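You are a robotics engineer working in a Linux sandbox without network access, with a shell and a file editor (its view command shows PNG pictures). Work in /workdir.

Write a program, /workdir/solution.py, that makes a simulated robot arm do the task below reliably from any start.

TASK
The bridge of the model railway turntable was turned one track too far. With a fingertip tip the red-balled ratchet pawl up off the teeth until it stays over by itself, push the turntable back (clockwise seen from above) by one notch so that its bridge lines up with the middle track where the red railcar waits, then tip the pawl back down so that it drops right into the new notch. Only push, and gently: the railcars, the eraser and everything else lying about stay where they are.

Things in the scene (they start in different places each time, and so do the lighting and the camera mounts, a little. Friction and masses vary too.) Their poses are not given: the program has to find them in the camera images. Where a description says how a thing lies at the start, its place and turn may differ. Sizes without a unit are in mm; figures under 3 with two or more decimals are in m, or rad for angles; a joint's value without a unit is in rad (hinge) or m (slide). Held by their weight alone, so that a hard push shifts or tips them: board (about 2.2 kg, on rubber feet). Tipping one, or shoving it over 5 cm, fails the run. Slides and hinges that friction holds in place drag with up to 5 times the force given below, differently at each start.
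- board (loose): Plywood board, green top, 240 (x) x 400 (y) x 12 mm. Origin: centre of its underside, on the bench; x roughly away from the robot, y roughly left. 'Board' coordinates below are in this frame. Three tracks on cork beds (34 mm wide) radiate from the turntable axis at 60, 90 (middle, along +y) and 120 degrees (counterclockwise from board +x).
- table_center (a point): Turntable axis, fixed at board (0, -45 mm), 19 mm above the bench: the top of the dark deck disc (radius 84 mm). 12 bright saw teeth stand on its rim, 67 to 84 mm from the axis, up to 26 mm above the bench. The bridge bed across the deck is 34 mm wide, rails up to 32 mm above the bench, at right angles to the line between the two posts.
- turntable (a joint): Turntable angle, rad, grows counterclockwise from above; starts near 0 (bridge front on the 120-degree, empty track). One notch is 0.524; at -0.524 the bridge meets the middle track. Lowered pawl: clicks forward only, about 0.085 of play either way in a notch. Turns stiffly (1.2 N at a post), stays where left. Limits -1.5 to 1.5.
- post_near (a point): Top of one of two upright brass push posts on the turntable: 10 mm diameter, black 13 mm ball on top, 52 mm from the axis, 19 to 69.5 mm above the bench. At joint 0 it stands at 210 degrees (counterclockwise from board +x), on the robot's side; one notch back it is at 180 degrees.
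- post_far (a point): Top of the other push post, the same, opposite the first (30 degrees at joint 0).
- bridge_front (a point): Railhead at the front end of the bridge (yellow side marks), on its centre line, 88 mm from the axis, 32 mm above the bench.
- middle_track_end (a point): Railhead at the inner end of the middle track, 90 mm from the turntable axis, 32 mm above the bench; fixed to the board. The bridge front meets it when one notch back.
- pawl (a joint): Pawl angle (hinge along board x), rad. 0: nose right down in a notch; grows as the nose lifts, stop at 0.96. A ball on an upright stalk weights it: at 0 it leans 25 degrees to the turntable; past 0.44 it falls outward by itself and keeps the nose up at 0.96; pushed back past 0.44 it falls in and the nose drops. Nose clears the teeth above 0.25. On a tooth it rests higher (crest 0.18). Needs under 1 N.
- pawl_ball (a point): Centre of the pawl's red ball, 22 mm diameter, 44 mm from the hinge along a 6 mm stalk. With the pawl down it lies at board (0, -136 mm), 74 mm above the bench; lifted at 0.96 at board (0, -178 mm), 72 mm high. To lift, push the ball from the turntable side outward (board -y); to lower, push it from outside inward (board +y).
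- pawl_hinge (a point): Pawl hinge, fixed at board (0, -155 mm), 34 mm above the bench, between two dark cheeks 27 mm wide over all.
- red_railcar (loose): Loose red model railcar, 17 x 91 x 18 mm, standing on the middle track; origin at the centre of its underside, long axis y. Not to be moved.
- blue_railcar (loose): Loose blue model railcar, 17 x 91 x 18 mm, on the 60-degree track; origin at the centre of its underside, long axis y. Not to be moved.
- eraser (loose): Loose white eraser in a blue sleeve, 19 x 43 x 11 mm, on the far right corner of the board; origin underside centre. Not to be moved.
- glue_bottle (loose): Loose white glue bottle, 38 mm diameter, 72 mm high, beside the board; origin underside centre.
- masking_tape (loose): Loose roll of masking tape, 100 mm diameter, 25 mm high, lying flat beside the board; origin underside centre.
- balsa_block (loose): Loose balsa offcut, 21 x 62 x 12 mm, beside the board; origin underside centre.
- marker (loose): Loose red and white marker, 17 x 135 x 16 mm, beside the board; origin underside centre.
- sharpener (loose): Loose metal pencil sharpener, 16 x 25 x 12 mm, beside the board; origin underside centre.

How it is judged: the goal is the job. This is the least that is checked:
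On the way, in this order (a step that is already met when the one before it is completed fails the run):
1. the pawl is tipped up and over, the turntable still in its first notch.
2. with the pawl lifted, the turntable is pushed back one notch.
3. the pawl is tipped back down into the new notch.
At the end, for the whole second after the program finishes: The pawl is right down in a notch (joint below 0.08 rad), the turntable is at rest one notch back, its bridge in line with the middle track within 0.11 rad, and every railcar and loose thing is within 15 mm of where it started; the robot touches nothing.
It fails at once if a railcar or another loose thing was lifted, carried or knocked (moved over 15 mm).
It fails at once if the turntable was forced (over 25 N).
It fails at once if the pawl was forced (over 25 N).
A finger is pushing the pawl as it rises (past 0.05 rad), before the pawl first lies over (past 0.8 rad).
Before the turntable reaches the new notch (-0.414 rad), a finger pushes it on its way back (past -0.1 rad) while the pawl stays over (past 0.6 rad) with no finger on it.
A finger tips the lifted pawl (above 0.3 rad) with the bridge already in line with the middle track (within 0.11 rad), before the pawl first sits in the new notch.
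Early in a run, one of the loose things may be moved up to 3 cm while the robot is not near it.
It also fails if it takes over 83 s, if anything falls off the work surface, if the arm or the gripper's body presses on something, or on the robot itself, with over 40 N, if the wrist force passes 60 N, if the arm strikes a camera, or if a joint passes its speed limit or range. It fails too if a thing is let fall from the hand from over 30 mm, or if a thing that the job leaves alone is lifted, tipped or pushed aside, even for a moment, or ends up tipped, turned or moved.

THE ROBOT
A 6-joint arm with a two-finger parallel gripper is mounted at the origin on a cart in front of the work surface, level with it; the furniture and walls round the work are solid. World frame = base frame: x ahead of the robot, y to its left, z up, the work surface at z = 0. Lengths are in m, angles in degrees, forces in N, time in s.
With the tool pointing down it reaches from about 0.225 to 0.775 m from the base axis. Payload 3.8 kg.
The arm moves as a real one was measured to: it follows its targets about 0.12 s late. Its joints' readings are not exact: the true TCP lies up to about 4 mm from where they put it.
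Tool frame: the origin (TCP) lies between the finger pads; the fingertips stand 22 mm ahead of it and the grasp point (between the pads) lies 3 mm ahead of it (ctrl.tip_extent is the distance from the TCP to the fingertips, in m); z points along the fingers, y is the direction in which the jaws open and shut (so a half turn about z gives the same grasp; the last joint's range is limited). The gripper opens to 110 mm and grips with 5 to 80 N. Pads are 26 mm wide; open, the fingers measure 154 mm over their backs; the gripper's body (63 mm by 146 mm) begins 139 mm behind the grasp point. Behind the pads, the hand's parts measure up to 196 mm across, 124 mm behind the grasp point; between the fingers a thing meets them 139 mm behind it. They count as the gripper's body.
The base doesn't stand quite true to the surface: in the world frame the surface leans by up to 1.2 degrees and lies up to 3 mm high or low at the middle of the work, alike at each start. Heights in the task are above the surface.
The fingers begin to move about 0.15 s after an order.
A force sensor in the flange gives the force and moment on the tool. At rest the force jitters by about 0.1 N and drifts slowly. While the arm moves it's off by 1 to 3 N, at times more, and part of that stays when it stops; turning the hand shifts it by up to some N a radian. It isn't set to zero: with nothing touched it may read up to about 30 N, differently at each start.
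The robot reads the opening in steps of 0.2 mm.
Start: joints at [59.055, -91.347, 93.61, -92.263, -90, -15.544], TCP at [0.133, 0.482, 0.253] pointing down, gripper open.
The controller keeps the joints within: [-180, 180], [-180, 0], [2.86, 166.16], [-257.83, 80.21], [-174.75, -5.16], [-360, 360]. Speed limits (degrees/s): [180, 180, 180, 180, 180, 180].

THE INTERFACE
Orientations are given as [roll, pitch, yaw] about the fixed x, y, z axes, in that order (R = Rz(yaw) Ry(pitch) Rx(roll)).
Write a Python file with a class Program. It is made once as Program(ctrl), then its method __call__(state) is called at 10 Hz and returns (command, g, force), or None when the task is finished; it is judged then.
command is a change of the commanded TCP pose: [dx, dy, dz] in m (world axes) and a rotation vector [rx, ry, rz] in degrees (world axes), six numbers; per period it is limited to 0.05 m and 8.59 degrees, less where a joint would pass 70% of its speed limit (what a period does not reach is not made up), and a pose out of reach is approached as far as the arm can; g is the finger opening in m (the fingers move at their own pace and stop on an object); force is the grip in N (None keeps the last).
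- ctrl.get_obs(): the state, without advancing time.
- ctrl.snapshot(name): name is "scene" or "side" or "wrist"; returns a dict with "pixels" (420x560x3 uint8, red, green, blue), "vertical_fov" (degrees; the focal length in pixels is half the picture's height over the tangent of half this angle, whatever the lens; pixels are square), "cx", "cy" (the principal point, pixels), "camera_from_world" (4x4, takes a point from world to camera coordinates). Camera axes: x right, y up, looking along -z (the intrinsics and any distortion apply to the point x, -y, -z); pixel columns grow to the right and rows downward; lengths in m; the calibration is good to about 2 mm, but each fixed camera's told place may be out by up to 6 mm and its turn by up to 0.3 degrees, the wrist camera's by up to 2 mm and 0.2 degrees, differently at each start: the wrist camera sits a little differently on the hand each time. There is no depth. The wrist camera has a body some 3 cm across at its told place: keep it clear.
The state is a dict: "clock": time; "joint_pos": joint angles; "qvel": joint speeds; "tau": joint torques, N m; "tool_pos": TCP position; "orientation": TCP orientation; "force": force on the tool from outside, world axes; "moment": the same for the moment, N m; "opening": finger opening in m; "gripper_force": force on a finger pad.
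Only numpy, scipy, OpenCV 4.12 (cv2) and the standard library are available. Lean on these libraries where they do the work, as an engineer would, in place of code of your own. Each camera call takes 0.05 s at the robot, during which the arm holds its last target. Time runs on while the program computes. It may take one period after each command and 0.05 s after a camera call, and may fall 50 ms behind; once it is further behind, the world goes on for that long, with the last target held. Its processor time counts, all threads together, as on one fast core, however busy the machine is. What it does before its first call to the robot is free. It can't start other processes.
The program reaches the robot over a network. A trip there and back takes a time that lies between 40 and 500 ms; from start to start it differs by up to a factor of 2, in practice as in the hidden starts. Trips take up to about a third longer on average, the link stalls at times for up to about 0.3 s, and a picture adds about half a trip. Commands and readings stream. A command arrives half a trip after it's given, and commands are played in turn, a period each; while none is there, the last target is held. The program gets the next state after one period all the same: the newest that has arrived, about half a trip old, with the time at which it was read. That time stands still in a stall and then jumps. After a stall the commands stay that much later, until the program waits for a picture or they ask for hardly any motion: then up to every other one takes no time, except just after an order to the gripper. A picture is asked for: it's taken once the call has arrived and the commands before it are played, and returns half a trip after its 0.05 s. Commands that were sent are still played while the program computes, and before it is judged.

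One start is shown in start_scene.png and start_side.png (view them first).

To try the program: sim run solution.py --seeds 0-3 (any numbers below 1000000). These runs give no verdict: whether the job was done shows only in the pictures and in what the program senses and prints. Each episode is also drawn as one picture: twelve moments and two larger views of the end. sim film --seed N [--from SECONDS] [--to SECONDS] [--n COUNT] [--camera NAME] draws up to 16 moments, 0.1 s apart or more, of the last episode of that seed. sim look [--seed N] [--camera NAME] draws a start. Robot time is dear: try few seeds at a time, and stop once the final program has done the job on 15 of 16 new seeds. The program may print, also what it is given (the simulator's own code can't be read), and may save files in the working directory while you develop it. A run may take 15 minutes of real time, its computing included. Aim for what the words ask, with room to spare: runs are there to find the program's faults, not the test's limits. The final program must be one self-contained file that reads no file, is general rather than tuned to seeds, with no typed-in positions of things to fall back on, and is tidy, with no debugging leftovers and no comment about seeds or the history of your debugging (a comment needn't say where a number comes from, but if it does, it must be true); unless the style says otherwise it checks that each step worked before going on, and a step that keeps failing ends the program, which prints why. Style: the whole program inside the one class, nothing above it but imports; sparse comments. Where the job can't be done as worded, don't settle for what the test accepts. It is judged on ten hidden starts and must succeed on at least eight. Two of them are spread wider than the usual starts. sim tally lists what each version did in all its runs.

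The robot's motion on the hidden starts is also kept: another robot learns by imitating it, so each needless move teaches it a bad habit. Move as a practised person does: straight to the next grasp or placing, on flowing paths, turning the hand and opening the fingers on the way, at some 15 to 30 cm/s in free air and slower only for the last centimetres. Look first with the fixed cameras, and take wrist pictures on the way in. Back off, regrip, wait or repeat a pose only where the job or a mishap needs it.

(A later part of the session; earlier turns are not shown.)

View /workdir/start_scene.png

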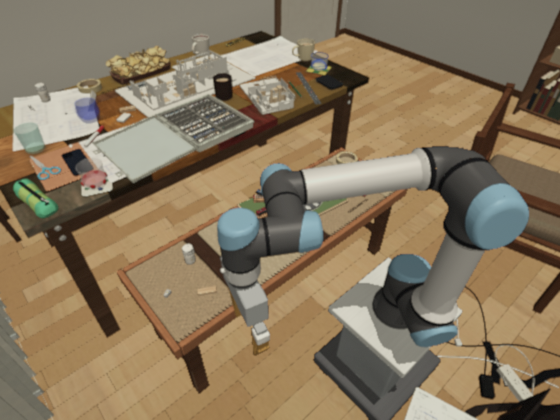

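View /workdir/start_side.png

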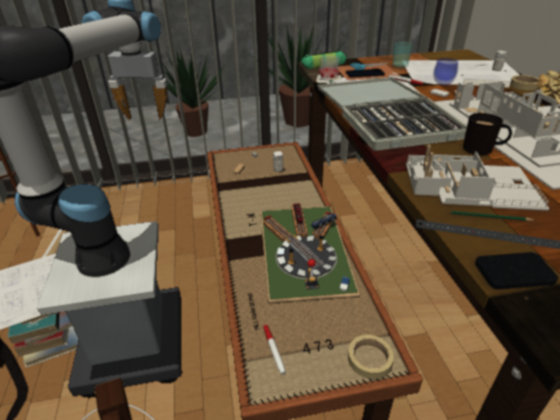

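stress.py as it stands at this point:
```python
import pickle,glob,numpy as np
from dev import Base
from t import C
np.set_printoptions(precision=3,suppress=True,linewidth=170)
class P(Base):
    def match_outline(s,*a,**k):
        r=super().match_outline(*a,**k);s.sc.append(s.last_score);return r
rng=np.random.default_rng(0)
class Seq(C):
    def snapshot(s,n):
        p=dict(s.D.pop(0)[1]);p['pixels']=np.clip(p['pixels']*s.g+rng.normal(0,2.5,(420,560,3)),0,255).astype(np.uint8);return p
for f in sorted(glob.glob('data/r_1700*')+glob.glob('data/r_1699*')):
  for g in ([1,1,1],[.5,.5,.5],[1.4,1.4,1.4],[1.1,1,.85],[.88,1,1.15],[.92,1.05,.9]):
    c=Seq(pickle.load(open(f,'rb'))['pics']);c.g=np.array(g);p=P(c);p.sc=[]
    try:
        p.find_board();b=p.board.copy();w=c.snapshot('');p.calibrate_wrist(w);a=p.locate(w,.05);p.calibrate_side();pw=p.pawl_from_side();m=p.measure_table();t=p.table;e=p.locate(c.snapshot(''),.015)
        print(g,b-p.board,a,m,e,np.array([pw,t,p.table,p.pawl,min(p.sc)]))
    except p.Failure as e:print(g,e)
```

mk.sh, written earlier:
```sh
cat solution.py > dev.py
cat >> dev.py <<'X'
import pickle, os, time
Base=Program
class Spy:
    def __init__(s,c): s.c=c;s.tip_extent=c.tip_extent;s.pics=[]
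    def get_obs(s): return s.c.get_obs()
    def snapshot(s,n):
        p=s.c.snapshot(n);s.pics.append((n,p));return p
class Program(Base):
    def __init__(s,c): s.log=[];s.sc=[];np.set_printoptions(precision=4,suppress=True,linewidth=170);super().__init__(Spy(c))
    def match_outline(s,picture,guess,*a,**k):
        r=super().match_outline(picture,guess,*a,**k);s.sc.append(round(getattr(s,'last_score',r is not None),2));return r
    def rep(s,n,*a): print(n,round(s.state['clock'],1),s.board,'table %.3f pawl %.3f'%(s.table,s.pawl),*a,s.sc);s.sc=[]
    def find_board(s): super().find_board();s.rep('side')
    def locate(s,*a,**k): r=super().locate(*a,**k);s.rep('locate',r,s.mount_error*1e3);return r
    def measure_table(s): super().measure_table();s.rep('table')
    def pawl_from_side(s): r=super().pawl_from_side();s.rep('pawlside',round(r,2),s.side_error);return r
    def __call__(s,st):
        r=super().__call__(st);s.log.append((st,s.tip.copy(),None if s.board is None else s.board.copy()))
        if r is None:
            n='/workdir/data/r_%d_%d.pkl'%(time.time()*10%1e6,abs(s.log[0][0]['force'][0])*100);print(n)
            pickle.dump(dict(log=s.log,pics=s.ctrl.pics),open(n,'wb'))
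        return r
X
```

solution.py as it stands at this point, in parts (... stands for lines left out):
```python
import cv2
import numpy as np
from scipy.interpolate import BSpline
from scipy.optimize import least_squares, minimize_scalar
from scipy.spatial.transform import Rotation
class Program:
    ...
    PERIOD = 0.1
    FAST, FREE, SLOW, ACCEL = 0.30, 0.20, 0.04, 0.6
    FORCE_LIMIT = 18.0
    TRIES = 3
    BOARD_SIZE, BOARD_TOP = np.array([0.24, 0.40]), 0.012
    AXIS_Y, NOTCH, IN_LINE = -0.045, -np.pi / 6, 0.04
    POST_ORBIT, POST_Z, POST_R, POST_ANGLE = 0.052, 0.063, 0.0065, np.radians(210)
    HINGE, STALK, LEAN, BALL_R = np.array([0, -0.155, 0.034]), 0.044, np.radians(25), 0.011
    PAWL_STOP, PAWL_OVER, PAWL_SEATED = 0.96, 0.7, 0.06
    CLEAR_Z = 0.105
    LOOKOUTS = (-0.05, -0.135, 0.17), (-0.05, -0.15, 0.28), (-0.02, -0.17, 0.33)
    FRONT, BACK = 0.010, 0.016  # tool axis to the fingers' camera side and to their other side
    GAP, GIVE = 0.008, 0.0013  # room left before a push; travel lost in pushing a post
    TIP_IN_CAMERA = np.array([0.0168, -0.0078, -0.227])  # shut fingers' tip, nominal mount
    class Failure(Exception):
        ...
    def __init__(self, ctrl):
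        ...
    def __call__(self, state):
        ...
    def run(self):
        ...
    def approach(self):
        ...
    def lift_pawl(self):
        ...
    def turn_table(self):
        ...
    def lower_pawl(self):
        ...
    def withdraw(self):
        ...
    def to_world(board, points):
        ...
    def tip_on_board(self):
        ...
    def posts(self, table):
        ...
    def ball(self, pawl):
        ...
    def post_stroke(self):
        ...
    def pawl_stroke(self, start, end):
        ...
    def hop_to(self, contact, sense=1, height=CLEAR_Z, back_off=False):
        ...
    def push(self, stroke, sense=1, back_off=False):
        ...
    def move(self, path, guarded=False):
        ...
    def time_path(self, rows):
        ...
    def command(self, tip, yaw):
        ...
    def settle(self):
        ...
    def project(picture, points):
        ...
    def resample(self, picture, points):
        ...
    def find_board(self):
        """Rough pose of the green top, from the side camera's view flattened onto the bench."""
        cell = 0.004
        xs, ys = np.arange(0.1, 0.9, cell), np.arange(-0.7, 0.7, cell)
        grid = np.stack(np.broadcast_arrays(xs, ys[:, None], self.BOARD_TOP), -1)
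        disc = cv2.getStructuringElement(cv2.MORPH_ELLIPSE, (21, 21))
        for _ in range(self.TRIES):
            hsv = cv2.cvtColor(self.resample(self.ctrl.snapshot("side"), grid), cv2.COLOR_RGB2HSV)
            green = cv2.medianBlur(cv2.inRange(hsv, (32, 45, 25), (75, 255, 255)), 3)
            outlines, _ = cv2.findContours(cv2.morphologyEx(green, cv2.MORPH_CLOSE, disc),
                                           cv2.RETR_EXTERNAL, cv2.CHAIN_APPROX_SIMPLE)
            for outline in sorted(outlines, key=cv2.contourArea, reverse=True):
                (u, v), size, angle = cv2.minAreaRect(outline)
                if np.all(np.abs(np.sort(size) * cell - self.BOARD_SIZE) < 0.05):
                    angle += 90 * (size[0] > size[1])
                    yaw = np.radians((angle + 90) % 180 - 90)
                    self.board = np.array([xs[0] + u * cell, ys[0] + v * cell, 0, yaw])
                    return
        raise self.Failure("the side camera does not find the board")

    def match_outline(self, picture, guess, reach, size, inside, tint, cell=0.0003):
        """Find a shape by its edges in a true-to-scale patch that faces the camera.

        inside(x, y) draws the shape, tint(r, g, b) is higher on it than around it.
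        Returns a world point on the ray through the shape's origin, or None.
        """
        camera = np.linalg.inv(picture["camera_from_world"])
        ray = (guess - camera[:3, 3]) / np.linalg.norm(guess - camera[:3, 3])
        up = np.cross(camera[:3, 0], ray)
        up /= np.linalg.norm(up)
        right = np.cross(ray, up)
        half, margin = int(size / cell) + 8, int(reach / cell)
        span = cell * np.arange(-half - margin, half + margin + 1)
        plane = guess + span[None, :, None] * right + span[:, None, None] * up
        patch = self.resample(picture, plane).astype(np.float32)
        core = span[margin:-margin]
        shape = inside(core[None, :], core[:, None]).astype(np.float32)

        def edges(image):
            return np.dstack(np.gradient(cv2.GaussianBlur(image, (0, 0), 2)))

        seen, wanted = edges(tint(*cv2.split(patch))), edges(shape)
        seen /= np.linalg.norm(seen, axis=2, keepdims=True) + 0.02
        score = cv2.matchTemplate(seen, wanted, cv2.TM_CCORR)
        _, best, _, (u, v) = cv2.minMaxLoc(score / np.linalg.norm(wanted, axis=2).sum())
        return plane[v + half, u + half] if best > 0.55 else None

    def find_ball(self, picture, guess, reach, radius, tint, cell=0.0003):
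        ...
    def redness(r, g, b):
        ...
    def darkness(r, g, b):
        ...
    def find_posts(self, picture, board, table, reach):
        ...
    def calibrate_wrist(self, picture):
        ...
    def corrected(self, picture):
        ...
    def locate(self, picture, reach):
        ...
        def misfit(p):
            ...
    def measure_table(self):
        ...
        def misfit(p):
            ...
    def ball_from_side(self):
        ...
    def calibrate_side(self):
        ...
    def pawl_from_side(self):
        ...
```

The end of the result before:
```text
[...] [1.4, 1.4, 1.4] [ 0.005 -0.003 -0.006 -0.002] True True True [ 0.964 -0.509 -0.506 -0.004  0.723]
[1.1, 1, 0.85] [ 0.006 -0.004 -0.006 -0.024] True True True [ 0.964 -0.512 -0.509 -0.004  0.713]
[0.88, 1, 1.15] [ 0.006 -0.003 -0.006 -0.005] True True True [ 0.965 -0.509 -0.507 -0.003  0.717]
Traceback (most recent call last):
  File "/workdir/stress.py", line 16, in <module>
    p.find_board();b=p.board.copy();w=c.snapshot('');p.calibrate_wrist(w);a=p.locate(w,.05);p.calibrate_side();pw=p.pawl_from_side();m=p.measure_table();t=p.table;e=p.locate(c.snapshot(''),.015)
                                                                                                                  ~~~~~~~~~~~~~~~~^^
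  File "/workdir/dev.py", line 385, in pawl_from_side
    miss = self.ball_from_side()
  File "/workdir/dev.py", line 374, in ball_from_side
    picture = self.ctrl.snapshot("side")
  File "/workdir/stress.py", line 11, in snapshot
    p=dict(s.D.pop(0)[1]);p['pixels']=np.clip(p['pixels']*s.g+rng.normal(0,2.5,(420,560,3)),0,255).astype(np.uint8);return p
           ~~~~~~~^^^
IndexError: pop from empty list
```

```bash
cd /workdir; python3 - <<'E'
s=open('solution.py').read()
i=s.index("        disc = cv2.getStruct");j=s.index("    def match_outline")
s=s[:i]+'''        hsv = cv2.cvtColor(self.resample(self.ctrl.snapshot("side"), grid), cv2.COLOR_RGB2HSV)
        disc = cv2.getStructuringElement(cv2.MORPH_ELLIPSE, (21, 21))
        boxes = []
        for hue in (28, 33, 38, 43):  # where green begins depends on the light
            green = cv2.medianBlur(cv2.inRange(hsv, (hue, 45, 25), (80, 255, 255)), 3)
            outlines, _ = cv2.findContours(cv2.morphologyEx(green, cv2.MORPH_CLOSE, disc),
                                           cv2.RETR_EXTERNAL, cv2.CHAIN_APPROX_SIMPLE)
            boxes += map(cv2.minAreaRect, outlines)
        errors = [np.linalg.norm(np.sort(size) * cell - self.BOARD_SIZE) for _, size, _ in boxes]
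        if min(errors, default=np.inf) > 0.06:
            raise self.Failure("the side camera does not find the board")
        (u, v), size, angle = boxes[np.argmin(errors)]
        angle += 90 * (size[0] > size[1])
        yaw = np.radians((angle + 90) % 180 - 90)
        self.board = np.array([xs[0] + u * cell, ys[0] + v * cell, 0, yaw])

'''+s[j:]
open('solution.py','w').write(s)
E
sh mk.sh; python3 stress.py; cat solution.py
```

```text
[1, 1, 1] [ 0.006 -0.004 -0.006 -0.002] True True True [ 0.965 -0.512 -0.504 -0.003  0.708]
[0.5, 0.5, 0.5] [ 0.004 -0.002 -0.006  0.008] True True True [ 0.965 -0.509 -0.507 -0.006  0.692]
[1.4, 1.4, 1.4] [ 0.007 -0.004 -0.006 -0.007] True True True [ 0.946 -0.512 -0.509  0.003  0.726]
[1.1, 1, 0.85] [ 0.005 -0.004 -0.006 -0.007] True True True [ 0.945 -0.509 -0.507  0.001  0.713]
[0.88, 1, 1.15] [ 0.005 -0.002 -0.006  0.002] True True True [ 0.966 -0.509 -0.507  0.001  0.717]
[0.92, 1.05, 0.9] [ 0.01  -0.002 -0.006 -0.024] True True True [ 0.969 -0.509 -0.507 -0.003  0.712]
[1, 1, 1] [ 0.     0.003 -0.004  0.005] True True True [ 0.927 -0.529 -0.529  0.     0.73 ]
[0.5, 0.5, 0.5] [ 0.001  0.004 -0.004  0.004] True True True [ 0.904 -0.53  -0.528  0.003  0.706]
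[1.4, 1.4, 1.4] [-0.     0.004 -0.004  0.008] True True True [ 0.926 -0.529 -0.525  0.003  0.735]
[1.1, 1, 0.85] [-0.     0.004 -0.004  0.006] True True True [ 0.926 -0.527 -0.53  -0.007  0.728]
[0.88, 1, 1.15] [-0.001  0.003 -0.004  0.004] True True True [ 0.925 -0.526 -0.527  0.003  0.725]
[0.92, 1.05, 0.9] [-0.001  0.003 -0.004  0.003] True True True [ 0.907 -0.529 -0.526 -0.003  0.726]
[1, 1, 1] [ 0.004 -0.003 -0.006 -0.007] True True True [ 0.91  -0.529 -0.528  0.001  0.713]
[0.5, 0.5, 0.5] [ 0.004 -0.004 -0.006 -0.007] True True True [ 0.908 -0.527 -0.527  0.     0.682]
[1.4, 1.4, 1.4] [ 0.004 -0.003 -0.006 -0.006] True True True [ 0.9   -0.526 -0.526 -0.005  0.713]
[1.1, 1, 0.85] [ 0.004 -0.005 -0.005 -0.007] True True True [ 0.9   -0.529 -0.525  0.004  0.707]
[0.88, 1, 1.15] [ 0.004 -0.002 -0.005 -0.007] True True True [ 0.9   -0.526 -0.525  0.004  0.704]
[0.92, 1.05, 0.9] [ 0.003 -0.002 -0.006  0.001] True True True [ 0.917 -0.529 -0.528  0.001  0.706]
[1, 1, 1] [ 0.006  0.012 -0.004  0.007] True True True [ 1.02  -0.515 -0.515  0.     0.761]
[0.5, 0.5, 0.5] [ 0.005  0.012 -0.005  0.012] True True True [ 1.002 -0.518 -0.515 -0.003  0.752]
[1.4, 1.4, 1.4] [ 0.005  0.012 -0.004  0.002] True True True [ 0.982 -0.518 -0.515 -0.003  0.766]
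[1.1, 1, 0.85] [ 0.006  0.012 -0.005  0.004] True True True [ 1.002 -0.515 -0.513 -0.006  0.76 ]
[0.88, 1, 1.15] [ 0.006  0.013 -0.004  0.007] True True True [ 1.002 -0.515 -0.513 -0.003  0.763]
[0.92, 1.05, 0.9] [ 0.005  0.012 -0.005  0.009] True True True [ 1.001 -0.518 -0.513 -0.003  0.761]
import cv2
import numpy as np
from scipy.interpolate import BSpline
from scipy.optimize import least_squares, minimize_scalar
from scipy.spatial.transform import Rotation


class Program:
    """Lift the pawl, push the turntable back a notch, lower the pawl.

    The shut fingers push with their flat sides, the wrist camera on the board's +y side.
    Paths are those of the fingertip in the board frame, as rows of x, y, z, speed.
    """

    PERIOD = 0.1
    FAST, FREE, SLOW, ACCEL = 0.30, 0.20, 0.04, 0.6
    FORCE_LIMIT = 18.0
    TRIES = 3

    BOARD_SIZE, BOARD_TOP = np.array([0.24, 0.40]), 0.012
    AXIS_Y, NOTCH, IN_LINE = -0.045, -np.pi / 6, 0.04
    POST_ORBIT, POST_Z, POST_R, POST_ANGLE = 0.052, 0.063, 0.0065, np.radians(210)
    HINGE, STALK, LEAN, BALL_R = np.array([0, -0.155, 0.034]), 0.044, np.radians(25), 0.011
    PAWL_STOP, PAWL_OVER, PAWL_SEATED = 0.96, 0.7, 0.06
    CLEAR_Z = 0.105
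    LOOKOUTS = (-0.05, -0.135, 0.17), (-0.05, -0.15, 0.28), (-0.02, -0.17, 0.33)

    FRONT, BACK = 0.010, 0.016  # tool axis to the fingers' camera side and to their other side
    GAP, GIVE = 0.008, 0.0013  # room left before a push; travel lost in pushing a post
    TIP_IN_CAMERA = np.array([0.0168, -0.0078, -0.227])  # shut fingers' tip, nominal mount

    class Failure(Exception):
        pass

    def __init__(self, ctrl):
        cv2.setNumThreads(1)
        self.ctrl = ctrl
        self.state = ctrl.get_obs()
        self.tip = np.array(self.state["tool_pos"]) - [0, 0, ctrl.tip_extent]
        self.hand_yaw = np.radians(self.state["orientation"][2])
        self.board = None  # x, y, z, yaw
        self.table = self.pawl = 0.0
        self.mount_error = np.zeros(3)
        self.side_error = np.zeros(2)
        self.rest_force = np.array(self.state["force"])
        self.steps = self.run()

    def __call__(self, state):
        self.state = state
        try:
            return next(self.steps), 0.0, 10.0
        except StopIteration:
            return None

    # The job

    def run(self):
        try:
            self.find_board()
            yield from self.approach()
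            for _ in range(self.TRIES):
                yield from self.lift_pawl()
                yield from self.turn_table()
                yield from self.lower_pawl()
                if self.pawl < self.PAWL_SEATED and abs(self.table - self.NOTCH) < 0.08:
                    print(f"Done: turntable {self.table:.3f} rad, pawl {self.pawl:.3f} rad.")
                    return
            raise self.Failure("the pawl does not seat in the new notch")
        except self.Failure as why:
            print(f"Stopped: {why}.")
            yield from self.withdraw()

    def approach(self):
        for lookout in self.LOOKOUTS:
            yield from self.move([[*lookout, self.FAST]])
            picture = self.ctrl.snapshot("wrist")
            self.calibrate_wrist(picture)
            if self.locate(picture, reach=0.05):
                self.calibrate_side()
                return
        raise self.Failure("the wrist camera does not find the pawl and the posts")

    def lift_pawl(self):
        """Leaves the finger behind the post that is to be pushed."""
        for attempt in range(self.TRIES):
            if attempt:
                yield from self.withdraw()
                yield from self.approach()
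            yield from self.push(self.pawl_stroke(0.0, 0.68), sense=-1)
            yield from self.move(self.hop_to(self.post_stroke()[0], height=0.085))
            if self.pawl_from_side() > self.PAWL_OVER:
                return
        raise self.Failure("the pawl does not stay up")

    def turn_table(self):
        path = self.post_stroke()
        for _ in range(self.TRIES + 1):
            before = self.table - self.NOTCH
            yield from self.move(path, guarded=True)
            yield from self.settle()
            at_post = self.measure_table()
            if not at_post:
                yield from self.withdraw()
                if not self.measure_table():
                    raise self.Failure("the wrist camera does not find the posts")
            miss = self.table - self.NOTCH
            if abs(miss) < self.IN_LINE:
                return
            if at_post and miss * before > 0:
                path = [[*(self.tip_on_board() + [0, abs(miss) * self.POST_ORBIT, 0]), self.SLOW]]
            else:
                path = self.hop_to(self.post_stroke()[0], back_off=True) + self.post_stroke()
        raise self.Failure("the bridge does not line up with the middle track")

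    def lower_pawl(self):
        for _ in range(self.TRIES):
            yield from self.push(self.pawl_stroke(self.PAWL_STOP, 0.22), back_off=True)
            x, y, _ = self.tip_on_board()
            yield from self.move([[x, y, 0.10, self.FREE], [x, y + 0.012, 0.135, self.FREE]])
            if self.locate(self.ctrl.snapshot("wrist"), reach=0.015):
                return
            if self.pawl_from_side() < self.PAWL_OVER:
                yield from self.approach()
                return
        raise self.Failure("the pawl does not come down")

    def withdraw(self):
        if self.board is not None and self.tip_on_board()[2] < self.CLEAR_Z:
            x, y, z = self.tip_on_board() - [0, self.GAP / 2, 0]
            yield from self.move([[x, y, z, self.SLOW], [x, y, self.CLEAR_Z + 0.02, self.FREE]])

    # Geometry

    @staticmethod
    def to_world(board, points):
        return Rotation.from_euler("z", board[3]).apply(points) + board[:3]

    def tip_on_board(self):
        return Rotation.from_euler("z", -self.board[3]).apply(self.tip - self.board[:3])

    def posts(self, table):
        """Centres of the balls on the near and the far post."""
        angle = self.POST_ANGLE + table
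        arm = self.POST_ORBIT * np.array([np.cos(angle), np.sin(angle), 0])
        return np.array([0, self.AXIS_Y, self.POST_Z]) + [arm, -arm]

    def ball(self, pawl):
        lean = self.LEAN - pawl
        return self.HINGE + self.STALK * np.array([0, np.sin(lean), np.cos(lean)])

    def post_stroke(self):
        """Always along +y: the near post turns the table back, the far one undoes an overshoot."""
        which = 0 if self.table > self.NOTCH else 1
        stroke = []
        for angle in np.linspace(self.table, self.NOTCH, 8):
            roll = self.POST_R * (angle - self.NOTCH)  # so that the ball rolls and does not rub
            offset = [roll, self.GIVE - self.POST_R - self.FRONT, -0.018]
            stroke.append([*(self.posts(angle)[which] + offset), self.SLOW])
        return stroke

    def pawl_stroke(self, start, end):
        """Follows the ball's arc; in lifting, the tip also rises clear of the pawl's nose."""
        lifting = end > start
        side = self.BALL_R + self.BACK if lifting else -self.BALL_R - self.FRONT
        depths = np.linspace(0.011, 0.007 if lifting else 0.011, 8)
        return [[*(self.ball(angle) + [0, side, -depth]), 1.5 * self.SLOW]
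                for angle, depth in zip(np.linspace(start, end, 8), depths)]

    # Motion

    def hop_to(self, contact, sense=1, height=CLEAR_Z, back_off=False):
        """Path over the parts and down to just short of a contact made along sense * y."""
        here = self.tip_on_board()
        path = []
        if here[2] < height:
            if back_off:
                here = here - [0, 2 * self.GAP, 0]
                path.append([*here, self.FREE])
            path.append([*here[:2], height, self.FREE])
        x, y, z, _ = contact
        far, near = y - 1.5 * sense * self.GAP, y - sense * self.GAP
        return path + [[x, far, height, self.FREE], [x, far, z, self.FREE / 2],
                       [x, near, z, 2 * self.SLOW]]

    def push(self, stroke, sense=1, back_off=False):
        yield from self.move(self.hop_to(stroke[0], sense, back_off=back_off) + stroke, guarded=True)

    def move(self, path, guarded=False):
        start = self.tip
        tips = self.time_path(np.vstack([[*self.tip_on_board(), path[0][3]], path]))
        travel = np.cumsum(np.linalg.norm(np.diff(tips, axis=0, prepend=[start]), axis=1))
        turn = self.board[3] - np.pi / 2 - self.hand_yaw
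        yaws = self.hand_yaw + turn * travel / travel[-1]
        for done, (tip, yaw) in enumerate(zip(tips, yaws)):
            if guarded and np.linalg.norm(self.state["force"] - self.rest_force) > self.FORCE_LIMIT:
                for earlier in tips[:done][:-8:-1]:
                    yield self.command(earlier, self.hand_yaw)
                raise self.Failure("something resists the finger")
            yield self.command(tip, yaw)
        if not guarded:
            self.rest_force = np.array(self.state["force"])

    def time_path(self, rows):
        """World fingertip targets, one a period, along the polygon with its corners rounded."""
        degree = min(2, len(rows) - 1)
        knots = np.pad(np.linspace(0, 1, len(rows) - degree + 1), degree, mode="edge")
        curve = BSpline(knots, rows, degree)(np.linspace(0, 1, 400))
        points, speed = self.to_world(self.board, curve[:, :3]), curve[:, 3]
        legs = np.diff(points, axis=0)
        lengths = np.linalg.norm(legs, axis=1) + 1e-9
        along = np.r_[0, np.cumsum(lengths)]
        bend = np.linalg.norm(np.diff(legs / lengths[:, None], axis=0), axis=1) / lengths[1:]
        limit = np.r_[0, np.minimum(speed[1:-1] ** 2, self.ACCEL / (bend + 1e-6)), 0]
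        gain = 2 * self.ACCEL * along
        speed = np.sqrt(np.maximum(0, np.minimum(
            np.minimum.accumulate(limit - gain) + gain,
            np.minimum.accumulate((limit + gain)[::-1])[::-1] - gain)))
        times = np.r_[0, np.cumsum(2 * lengths / (speed[:-1] + speed[1:] + 1e-9))]
        ticks = np.linspace(0, times[-1], int(np.ceil(times[-1] / self.PERIOD)) + 1)[1:]
        return np.column_stack([np.interp(ticks, times, axis) for axis in points.T])

    def command(self, tip, yaw):
        step = np.r_[tip - self.tip, 0, 0, np.degrees(yaw - self.hand_yaw)]
        self.tip, self.hand_yaw = tip, yaw
        return step

    def settle(self):
        for _ in range(2):
            yield np.zeros(6)

    # Vision

    @staticmethod
    def project(picture, points):
        pose = np.asarray(picture["camera_from_world"])
        x, y, z = np.moveaxis(points @ pose[:3, :3].T + pose[:3, 3], -1, 0)
        focal = picture["pixels"].shape[0] / 2 / np.tan(np.radians(picture["vertical_fov"]) / 2)
        return np.stack([picture["cx"] - focal * x / z, picture["cy"] + focal * y / z], -1)

    def resample(self, picture, points):
        pixels = self.project(picture, points).astype(np.float32)
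        return cv2.remap(picture["pixels"], pixels, None, cv2.INTER_LINEAR,
                         borderMode=cv2.BORDER_REPLICATE)

    def find_board(self):
        """Rough pose of the green top, from the side camera's view flattened onto the bench."""
        cell = 0.004
        xs, ys = np.arange(0.1, 0.9, cell), np.arange(-0.7, 0.7, cell)
        grid = np.stack(np.broadcast_arrays(xs, ys[:, None], self.BOARD_TOP), -1)
        hsv = cv2.cvtColor(self.resample(self.ctrl.snapshot("side"), grid), cv2.COLOR_RGB2HSV)
        disc = cv2.getStructuringElement(cv2.MORPH_ELLIPSE, (21, 21))
        boxes = []
        for hue in (28, 33, 38, 43):  # where green begins depends on the light
            green = cv2.medianBlur(cv2.inRange(hsv, (hue, 45, 25), (80, 255, 255)), 3)
            outlines, _ = cv2.findContours(cv2.morphologyEx(green, cv2.MORPH_CLOSE, disc),
                                           cv2.RETR_EXTERNAL, cv2.CHAIN_APPROX_SIMPLE)
            boxes += map(cv2.minAreaRect, outlines)
        errors = [np.linalg.norm(np.sort(size) * cell - self.BOARD_SIZE) for _, size, _ in boxes]
        if min(errors, default=np.inf) > 0.06:
            raise self.Failure("the side camera does not find the board")
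        (u, v), size, angle = boxes[np.argmin(errors)]
        angle += 90 * (size[0] > size[1])
        yaw = np.radians((angle + 90) % 180 - 90)
        self.board = np.array([xs[0] + u * cell, ys[0] + v * cell, 0, yaw])

    def match_outline(self, picture, guess, reach, size, inside, tint, cell=0.0003):
        """Find a shape by its edges in a true-to-scale patch that faces the camera.

        inside(x, y) draws the shape, tint(r, g, b) is higher on it than around it.
        Returns a world point on the ray through the shape's origin, or None.
        """
        camera = np.linalg.inv(picture["camera_from_world"])
        ray = (guess - camera[:3, 3]) / np.linalg.norm(guess - camera[:3, 3])
        up = np.cross(camera[:3, 0], ray)
        up /= np.linalg.norm(up)
        right = np.cross(ray, up)
        half, margin = int(size / cell) + 8, int(reach / cell)
        span = cell * np.arange(-half - margin, half + margin + 1)
        plane = guess + span[None, :, None] * right + span[:, None, None] * up
        patch = self.resample(picture, plane).astype(np.float32)
        core = span[margin:-margin]
        shape = inside(core[None, :], core[:, None]).astype(np.float32)

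        def edges(image):
            return np.dstack(np.gradient(cv2.GaussianBlur(image, (0, 0), 2)))

        seen, wanted = edges(tint(*cv2.split(patch))), edges(shape)
        seen /= np.linalg.norm(seen, axis=2, keepdims=True) + 0.02
        score = cv2.matchTemplate(seen, wanted, cv2.TM_CCORR)
        _, best, _, (u, v) = cv2.minMaxLoc(score / np.linalg.norm(wanted, axis=2).sum())
        return plane[v + half, u + half] if best > 0.55 else None

    def find_ball(self, picture, guess, reach, radius, tint, cell=0.0003):
        found = self.match_outline(picture, guess, reach, radius,
                                   lambda x, y: np.hypot(x, y) < radius, tint, cell)
        return None if found is None else self.project(picture, found)

    @staticmethod
    def redness(r, g, b):
        return 3 * (r - g) / (r + g + 20)

    @staticmethod
    def darkness(r, g, b):
        return -np.log(r + g + b + 30)

    def find_posts(self, picture, board, table, reach):
        guesses = self.to_world(board, self.posts(table))
        found = [self.find_ball(picture, guess, reach, self.POST_R, self.darkness)
                 for guess in guesses]
        return None if any(post is None for post in found) else np.array(found)

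    def calibrate_wrist(self, picture):
        """The fingertip's place in the picture tells how the camera sits on the hand."""
        camera = np.linalg.inv(picture["camera_from_world"])
        nominal = camera[:3, :3] @ self.TIP_IN_CAMERA + camera[:3, 3]
        found = self.match_outline(
            picture, nominal, 0.005, 0.012,
            lambda x, y: y < np.minimum(0, np.minimum(0.51 * (x + 0.0016), -0.42 * (x - 0.0016))),
            self.redness)
        if found is not None:
            self.mount_error = camera[:3, :3].T @ (found - nominal)

    def corrected(self, picture):
        pose = np.array(picture["camera_from_world"])
        pose[:3, 3] += self.mount_error
        return {**picture, "camera_from_world": pose}

    def locate(self, picture, reach):
        """Board pose, turntable angle and pawl angle from the three balls in a wrist picture."""
        picture = self.corrected(picture)
        guess = self.to_world(self.board, self.ball(0))
        red = self.find_ball(picture, guess, reach, self.BALL_R, self.redness)
        if red is None:
            return False
        shift = least_squares(lambda d: self.project(picture, guess + [*d, 0]) - red, [0, 0]).x
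        board = self.board + [*shift, 0, 0]
        posts = self.find_posts(picture, board, self.table, 0.025)
        if posts is None:
            return False

        def misfit(p):
            balls = self.to_world(p[:4], [self.ball(p[5]), *self.posts(p[4])])
            pixels = self.project(picture, balls) - np.vstack([red, posts])
            return np.r_[pixels.ravel(), (p[2] - self.board[2]) / 0.01]

        fit = least_squares(misfit, [*board, self.table, 0])
        if fit.cost > 2 or fit.x[5] < -0.15:
            return False
        self.board, (self.table, self.pawl) = fit.x[:4], fit.x[4:]
        return True

    def measure_table(self):
        """Turntable angle from the two posts alone, for when the hand hides the pawl."""
        picture = self.corrected(self.ctrl.snapshot("wrist"))
        posts = self.find_posts(picture, self.board, self.NOTCH, 0.03)
        if posts is None:
            return False

        def misfit(p):
            balls = self.to_world(self.board + [*p[:3], 0], self.posts(p[3]))
            return np.r_[(self.project(picture, balls) - posts).ravel(), p[2] / 0.003]

        fit = least_squares(misfit, [0, 0, 0, self.NOTCH])
        if fit.cost > 3:
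            return False
        self.board[:2] += fit.x[:2]
        self.table = fit.x[3]
        return True

    def ball_from_side(self):
        """Returns a function of the pawl angle: the red ball's seen minus its expected pixel."""
        guess = self.to_world(self.board, self.ball(self.PAWL_STOP / 2))
        for _ in range(self.TRIES):
            picture = self.ctrl.snapshot("side")
            red = self.find_ball(picture, guess, 0.035, self.BALL_R, self.redness, cell=0.0008)
            if red is not None:
                return lambda pawl: red - self.project(
                    picture, self.to_world(self.board, self.ball(pawl)))
        raise self.Failure("the side camera does not find the red ball")

    def calibrate_side(self):
        self.side_error = self.ball_from_side()(self.pawl)

    def pawl_from_side(self):
        miss = self.ball_from_side()
        return minimize_scalar(lambda pawl: np.linalg.norm(miss(pawl) - self.side_error),
                               bounds=(-0.2, self.PAWL_STOP + 0.2)).x
```

```bash
cd /workdir; sim run solution.py --seeds 100-107
```

```text
seed 100: ran (13.54 s)
  peaks (forces smoothed over 0.04 s; joint_speed as a share of its limit): {'wrist_N': 5.83, 'joint_speed': 0.28}
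  printed:
    Done: turntable -0.528 rad, pawl 0.001 rad.
seed 101: ran (13.37 s)
  peaks (forces smoothed over 0.04 s; joint_speed as a share of its limit): {'wrist_N': 7.3, 'joint_speed': 0.28}
  printed:
    Done: turntable -0.521 rad, pawl 0.007 rad.
seed 102: ran (12.26 s)
  peaks (forces smoothed over 0.04 s; joint_speed as a share of its limit): {'wrist_N': 6.18, 'joint_speed': 0.29}
  printed:
    Done: turntable -0.522 rad, pawl 0.001 rad.
seed 103: ran (15.47 s)
  peaks (forces smoothed over 0.04 s; joint_speed as a share of its limit): {'wrist_N': 7.15, 'joint_speed': 0.31}
  printed:
    Done: turntable -0.507 rad, pawl 0.001 rad.
seed 104: ran (12.72 s)
  peaks (forces smoothed over 0.04 s; joint_speed as a share of its limit): {'wrist_N': 4.98, 'joint_speed': 0.28}
  printed:
    Done: turntable -0.544 rad, pawl 0.000 rad.
seed 105: ran (12.79 s)
  peaks (forces smoothed over 0.04 s; joint_speed as a share of its limit): {'wrist_N': 4.49, 'joint_speed': 0.25}
  printed:
    Done: turntable -0.542 rad, pawl 0.007 rad.
seed 106: ran (13.97 s)
  peaks (forces smoothed over 0.04 s; joint_speed as a share of its limit): {'wrist_N': 7.32, 'joint_speed': 0.34}
  printed:
    Done: turntable -0.531 rad, pawl -0.003 rad.
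seed 107: ran (12.95 s)
  peaks (forces smoothed over 0.04 s; joint_speed as a share of its limit): {'wrist_N': 3.38, 'joint_speed': 0.33}
  printed:
    Done: turntable -0.549 rad, pawl -0.003 rad.
seed 100 drawn, picture: /workdir/pics/film_24_100.png
seed 101 drawn, picture: /workdir/pics/film_24_101.png
seed 102 drawn, picture: /workdir/pics/film_24_102.png
seed 103 drawn, picture: /workdir/pics/film_24_103.png
seed 104 drawn, picture: /workdir/pics/film_24_104.png
seed 105 drawn, picture: /workdir/pics/film_24_105.png
seed 106 drawn, picture: /workdir/pics/film_24_106.png
seed 107 drawn, picture: /workdir/pics/film_24_107.png
8 run
```

```bash
cd /workdir; sim run solution.py --seeds 108-115; python3 - <<'E'
import cv2,glob,numpy as np
for name,r in (('a',range(100,108)),('b',range(108,116))):
    ims=[cv2.resize(cv2.imread(glob.glob(f'pics/film_*_{s}.png')[0])[675:],(960,360),interpolation=cv2.INTER_AREA) for s in r]
    cv2.imwrite(f'pics/{name}.png',np.vstack([np.hstack(ims[i:i+2]) for i in range(0,8,2)]))
E
sim tally
```

View /workdir/pics/a.png

View /workdir/pics/b.png

```text
seed 108: ran (13.4 s)
  peaks (forces smoothed over 0.04 s; joint_speed as a share of its limit): {'wrist_N': 6.15, 'joint_speed': 0.31}
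  printed:
    Done: turntable -0.518 rad, pawl 0.000 rad.
seed 109: ran (12.91 s)
  peaks (forces smoothed over 0.04 s; joint_speed as a share of its limit): {'wrist_N': 7.67, 'joint_speed': 0.26}
  printed:
    Done: turntable -0.540 rad, pawl 0.006 rad.
seed 110: ran (13.71 s)
  peaks (forces smoothed over 0.04 s; joint_speed as a share of its limit): {'wrist_N': 7.97, 'joint_speed': 0.28}
  printed:
    Done: turntable -0.527 rad, pawl -0.007 rad.
seed 111: ran (13.83 s)
  peaks (forces smoothed over 0.04 s; joint_speed as a share of its limit): {'wrist_N': 5.66, 'joint_speed': 0.3}
  printed:
    Done: turntable -0.537 rad, pawl -0.003 rad.
seed 112: ran (12.51 s)
  peaks (forces smoothed over 0.04 s; joint_speed as a share of its limit): {'wrist_N': 4.74, 'joint_speed': 0.28}
  printed:
    Done: turntable -0.533 rad, pawl 0.007 rad.
seed 113: ran (13.21 s)
  peaks (forces smoothed over 0.04 s; joint_speed as a share of its limit): {'wrist_N': 4.01, 'joint_speed': 0.33}
  printed:
    Done: turntable -0.547 rad, pawl -0.003 rad.
seed 114: ran (12.9 s)
  peaks (forces smoothed over 0.04 s; joint_speed as a share of its limit): {'wrist_N': 4.73, 'joint_speed': 0.31}
  printed:
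    Done: turntable -0.535 rad, pawl 0.007 rad.
seed 115: ran (12.76 s)
  peaks (forces smoothed over 0.04 s; joint_speed as a share of its limit): {'wrist_N': 5.22, 'joint_speed': 0.33}
  printed:
    Done: turntable -0.528 rad, pawl -0.003 rad.
seed 108 drawn, picture: /workdir/pics/film_32_108.png
seed 109 drawn, picture: /workdir/pics/film_32_109.png
seed 110 drawn, picture: /workdir/pics/film_32_110.png
seed 111 drawn, picture: /workdir/pics/film_32_111.png
seed 112 drawn, picture: /workdir/pics/film_32_112.png
seed 113 drawn, picture: /workdir/pics/film_32_113.png
seed 114 drawn, picture: /workdir/pics/film_32_114.png
seed 115 drawn, picture: /workdir/pics/film_32_115.png
8 run
version 1, probe0.py: 6 runs, on seeds 0-5; peak wrist force 0 N, highest fall 0 mm, largest shift of a thing to be left alone 0 mm
version 2, probe1.py: 2 runs, on seeds 0-1; peak wrist force 2 N, highest fall 0 mm, largest shift of a thing to be left alone 0 mm
version 3, dev.py: 2 runs, on seeds 0-1; peak wrist force 10 N, highest fall 0 mm, largest shift of a thing to be left alone 0 mm
version 4, dev.py: 4 runs, on seeds 1-4; peak wrist force 11 N, highest fall 0 mm, largest shift of a thing to be left alone 1 mm
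version 5, f0.py: 1 runs, on seeds 5; peak wrist force 7 N, highest fall 0 mm, largest shift of a thing to be left alone 0 mm
version 6, f1.py: 1 runs, on seeds 1; peak wrist force 8 N, highest fall 0 mm, largest shift of a thing to be left alone 0 mm
version 7, solution.py as it stands: 16 runs, on seeds 100-115; peak wrist force 8 N, highest fall 0 mm, largest shift of a thing to be left alone 0 mm
```

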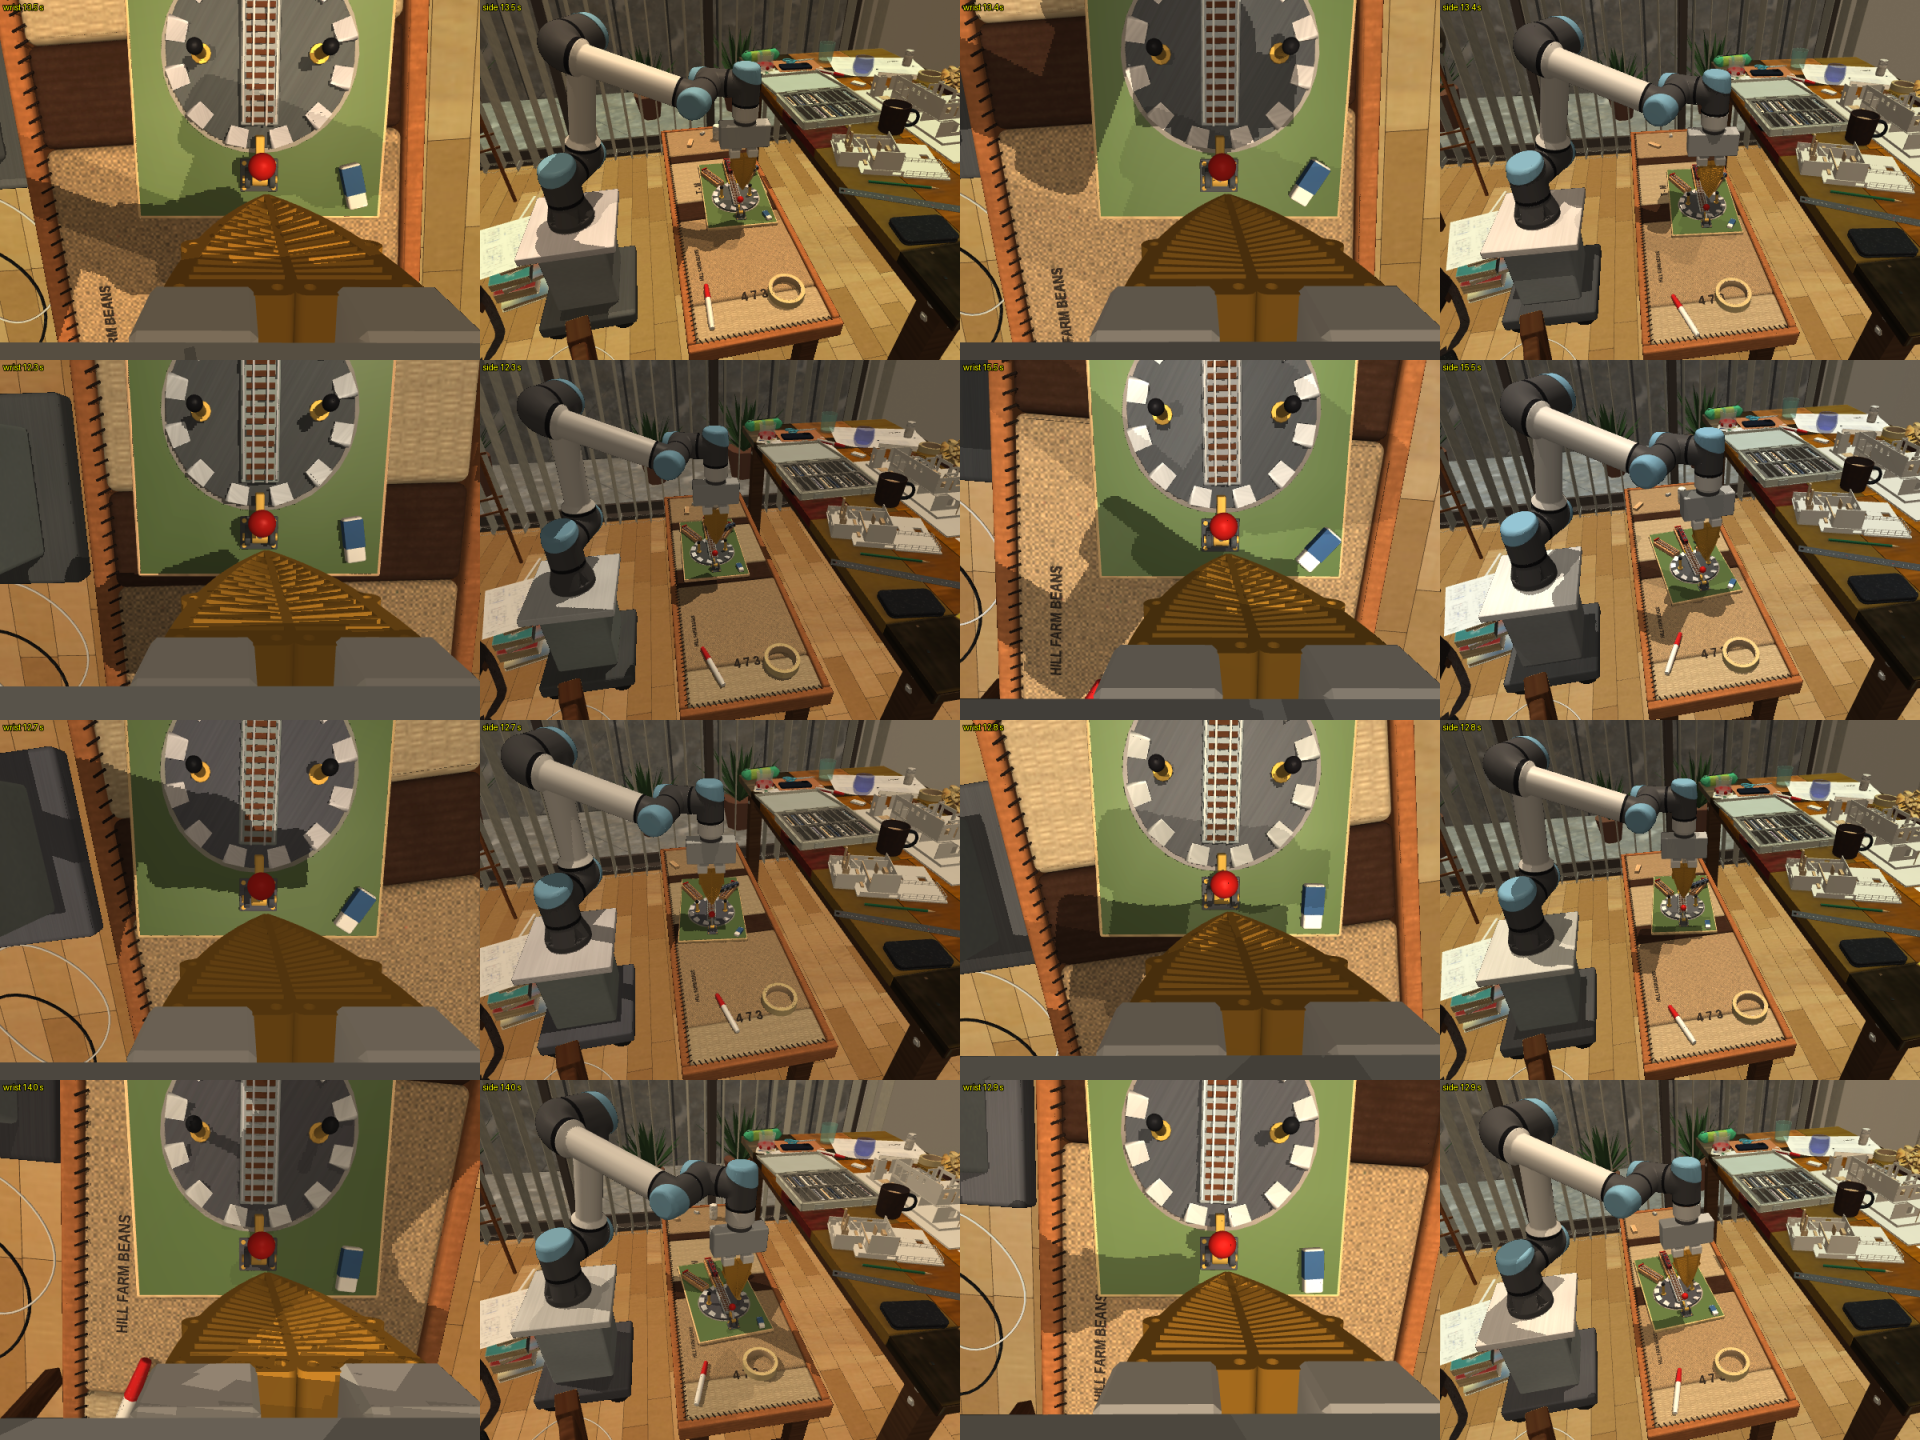

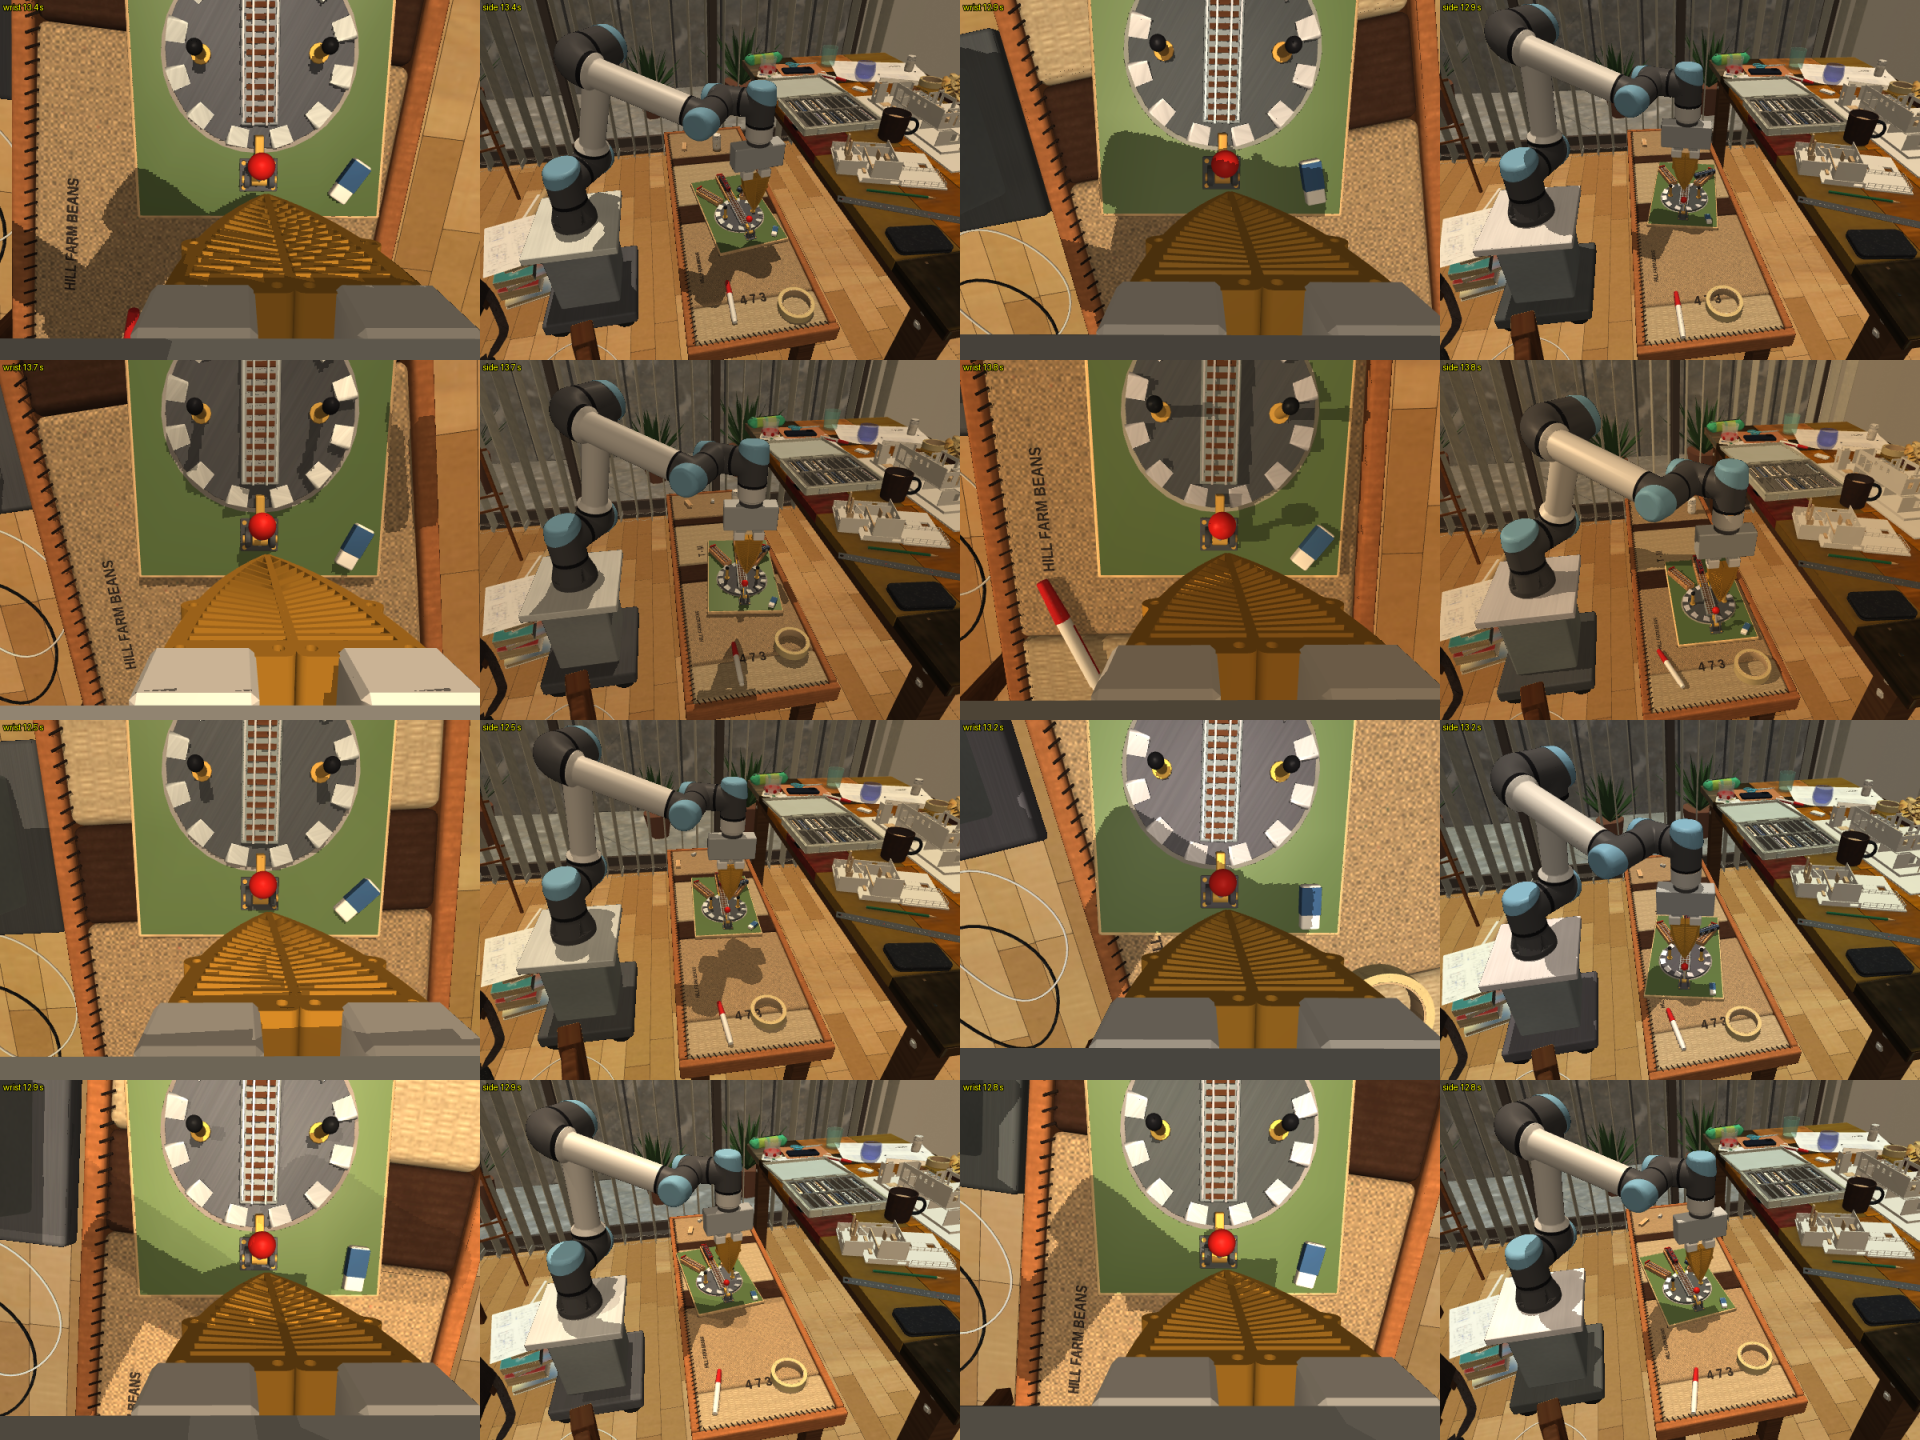

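```bash
cd /workdir; sim film --seed 103 --from 3 --to 14.5 --n 16 --camera wrist
```

```text
picture: /workdir/pics/part_1_103.png
```

View /workdir/pics/part_1_103.png

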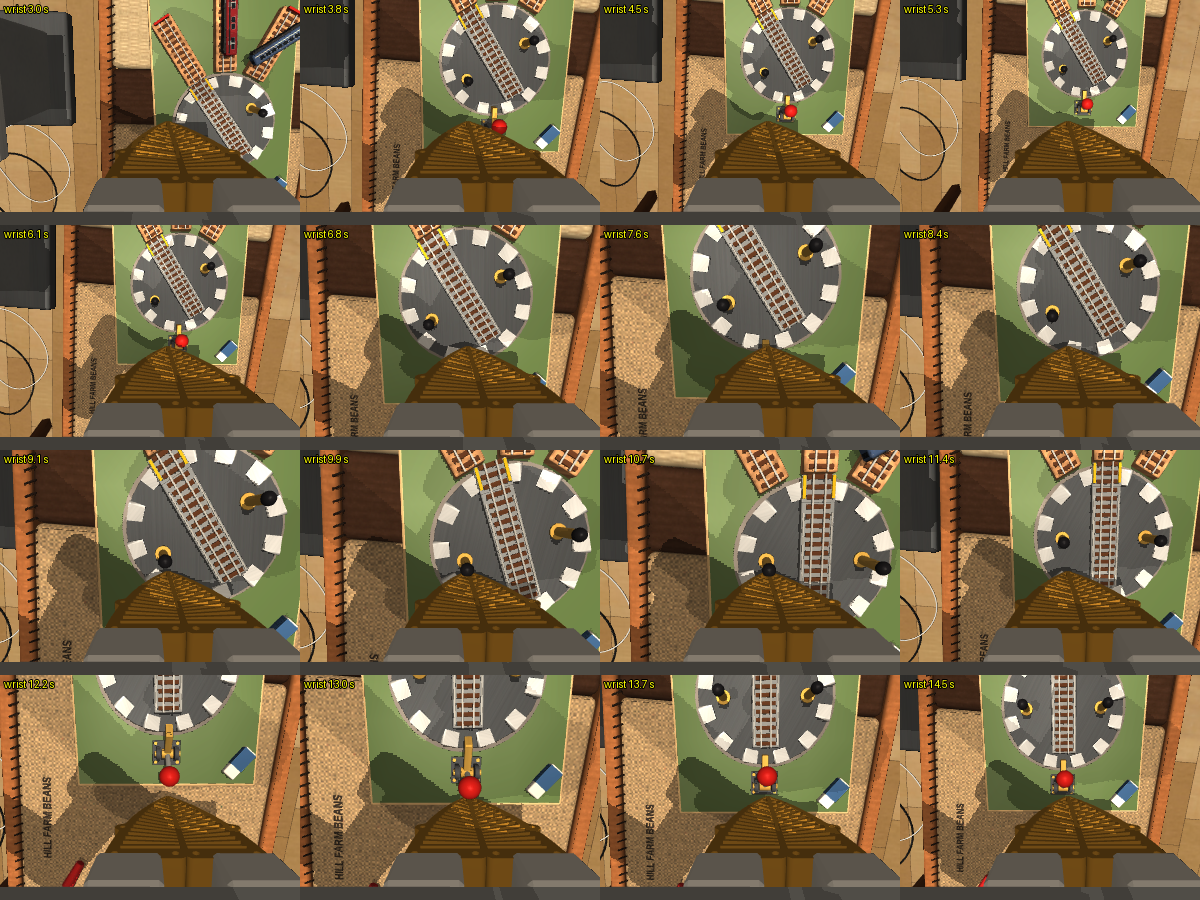

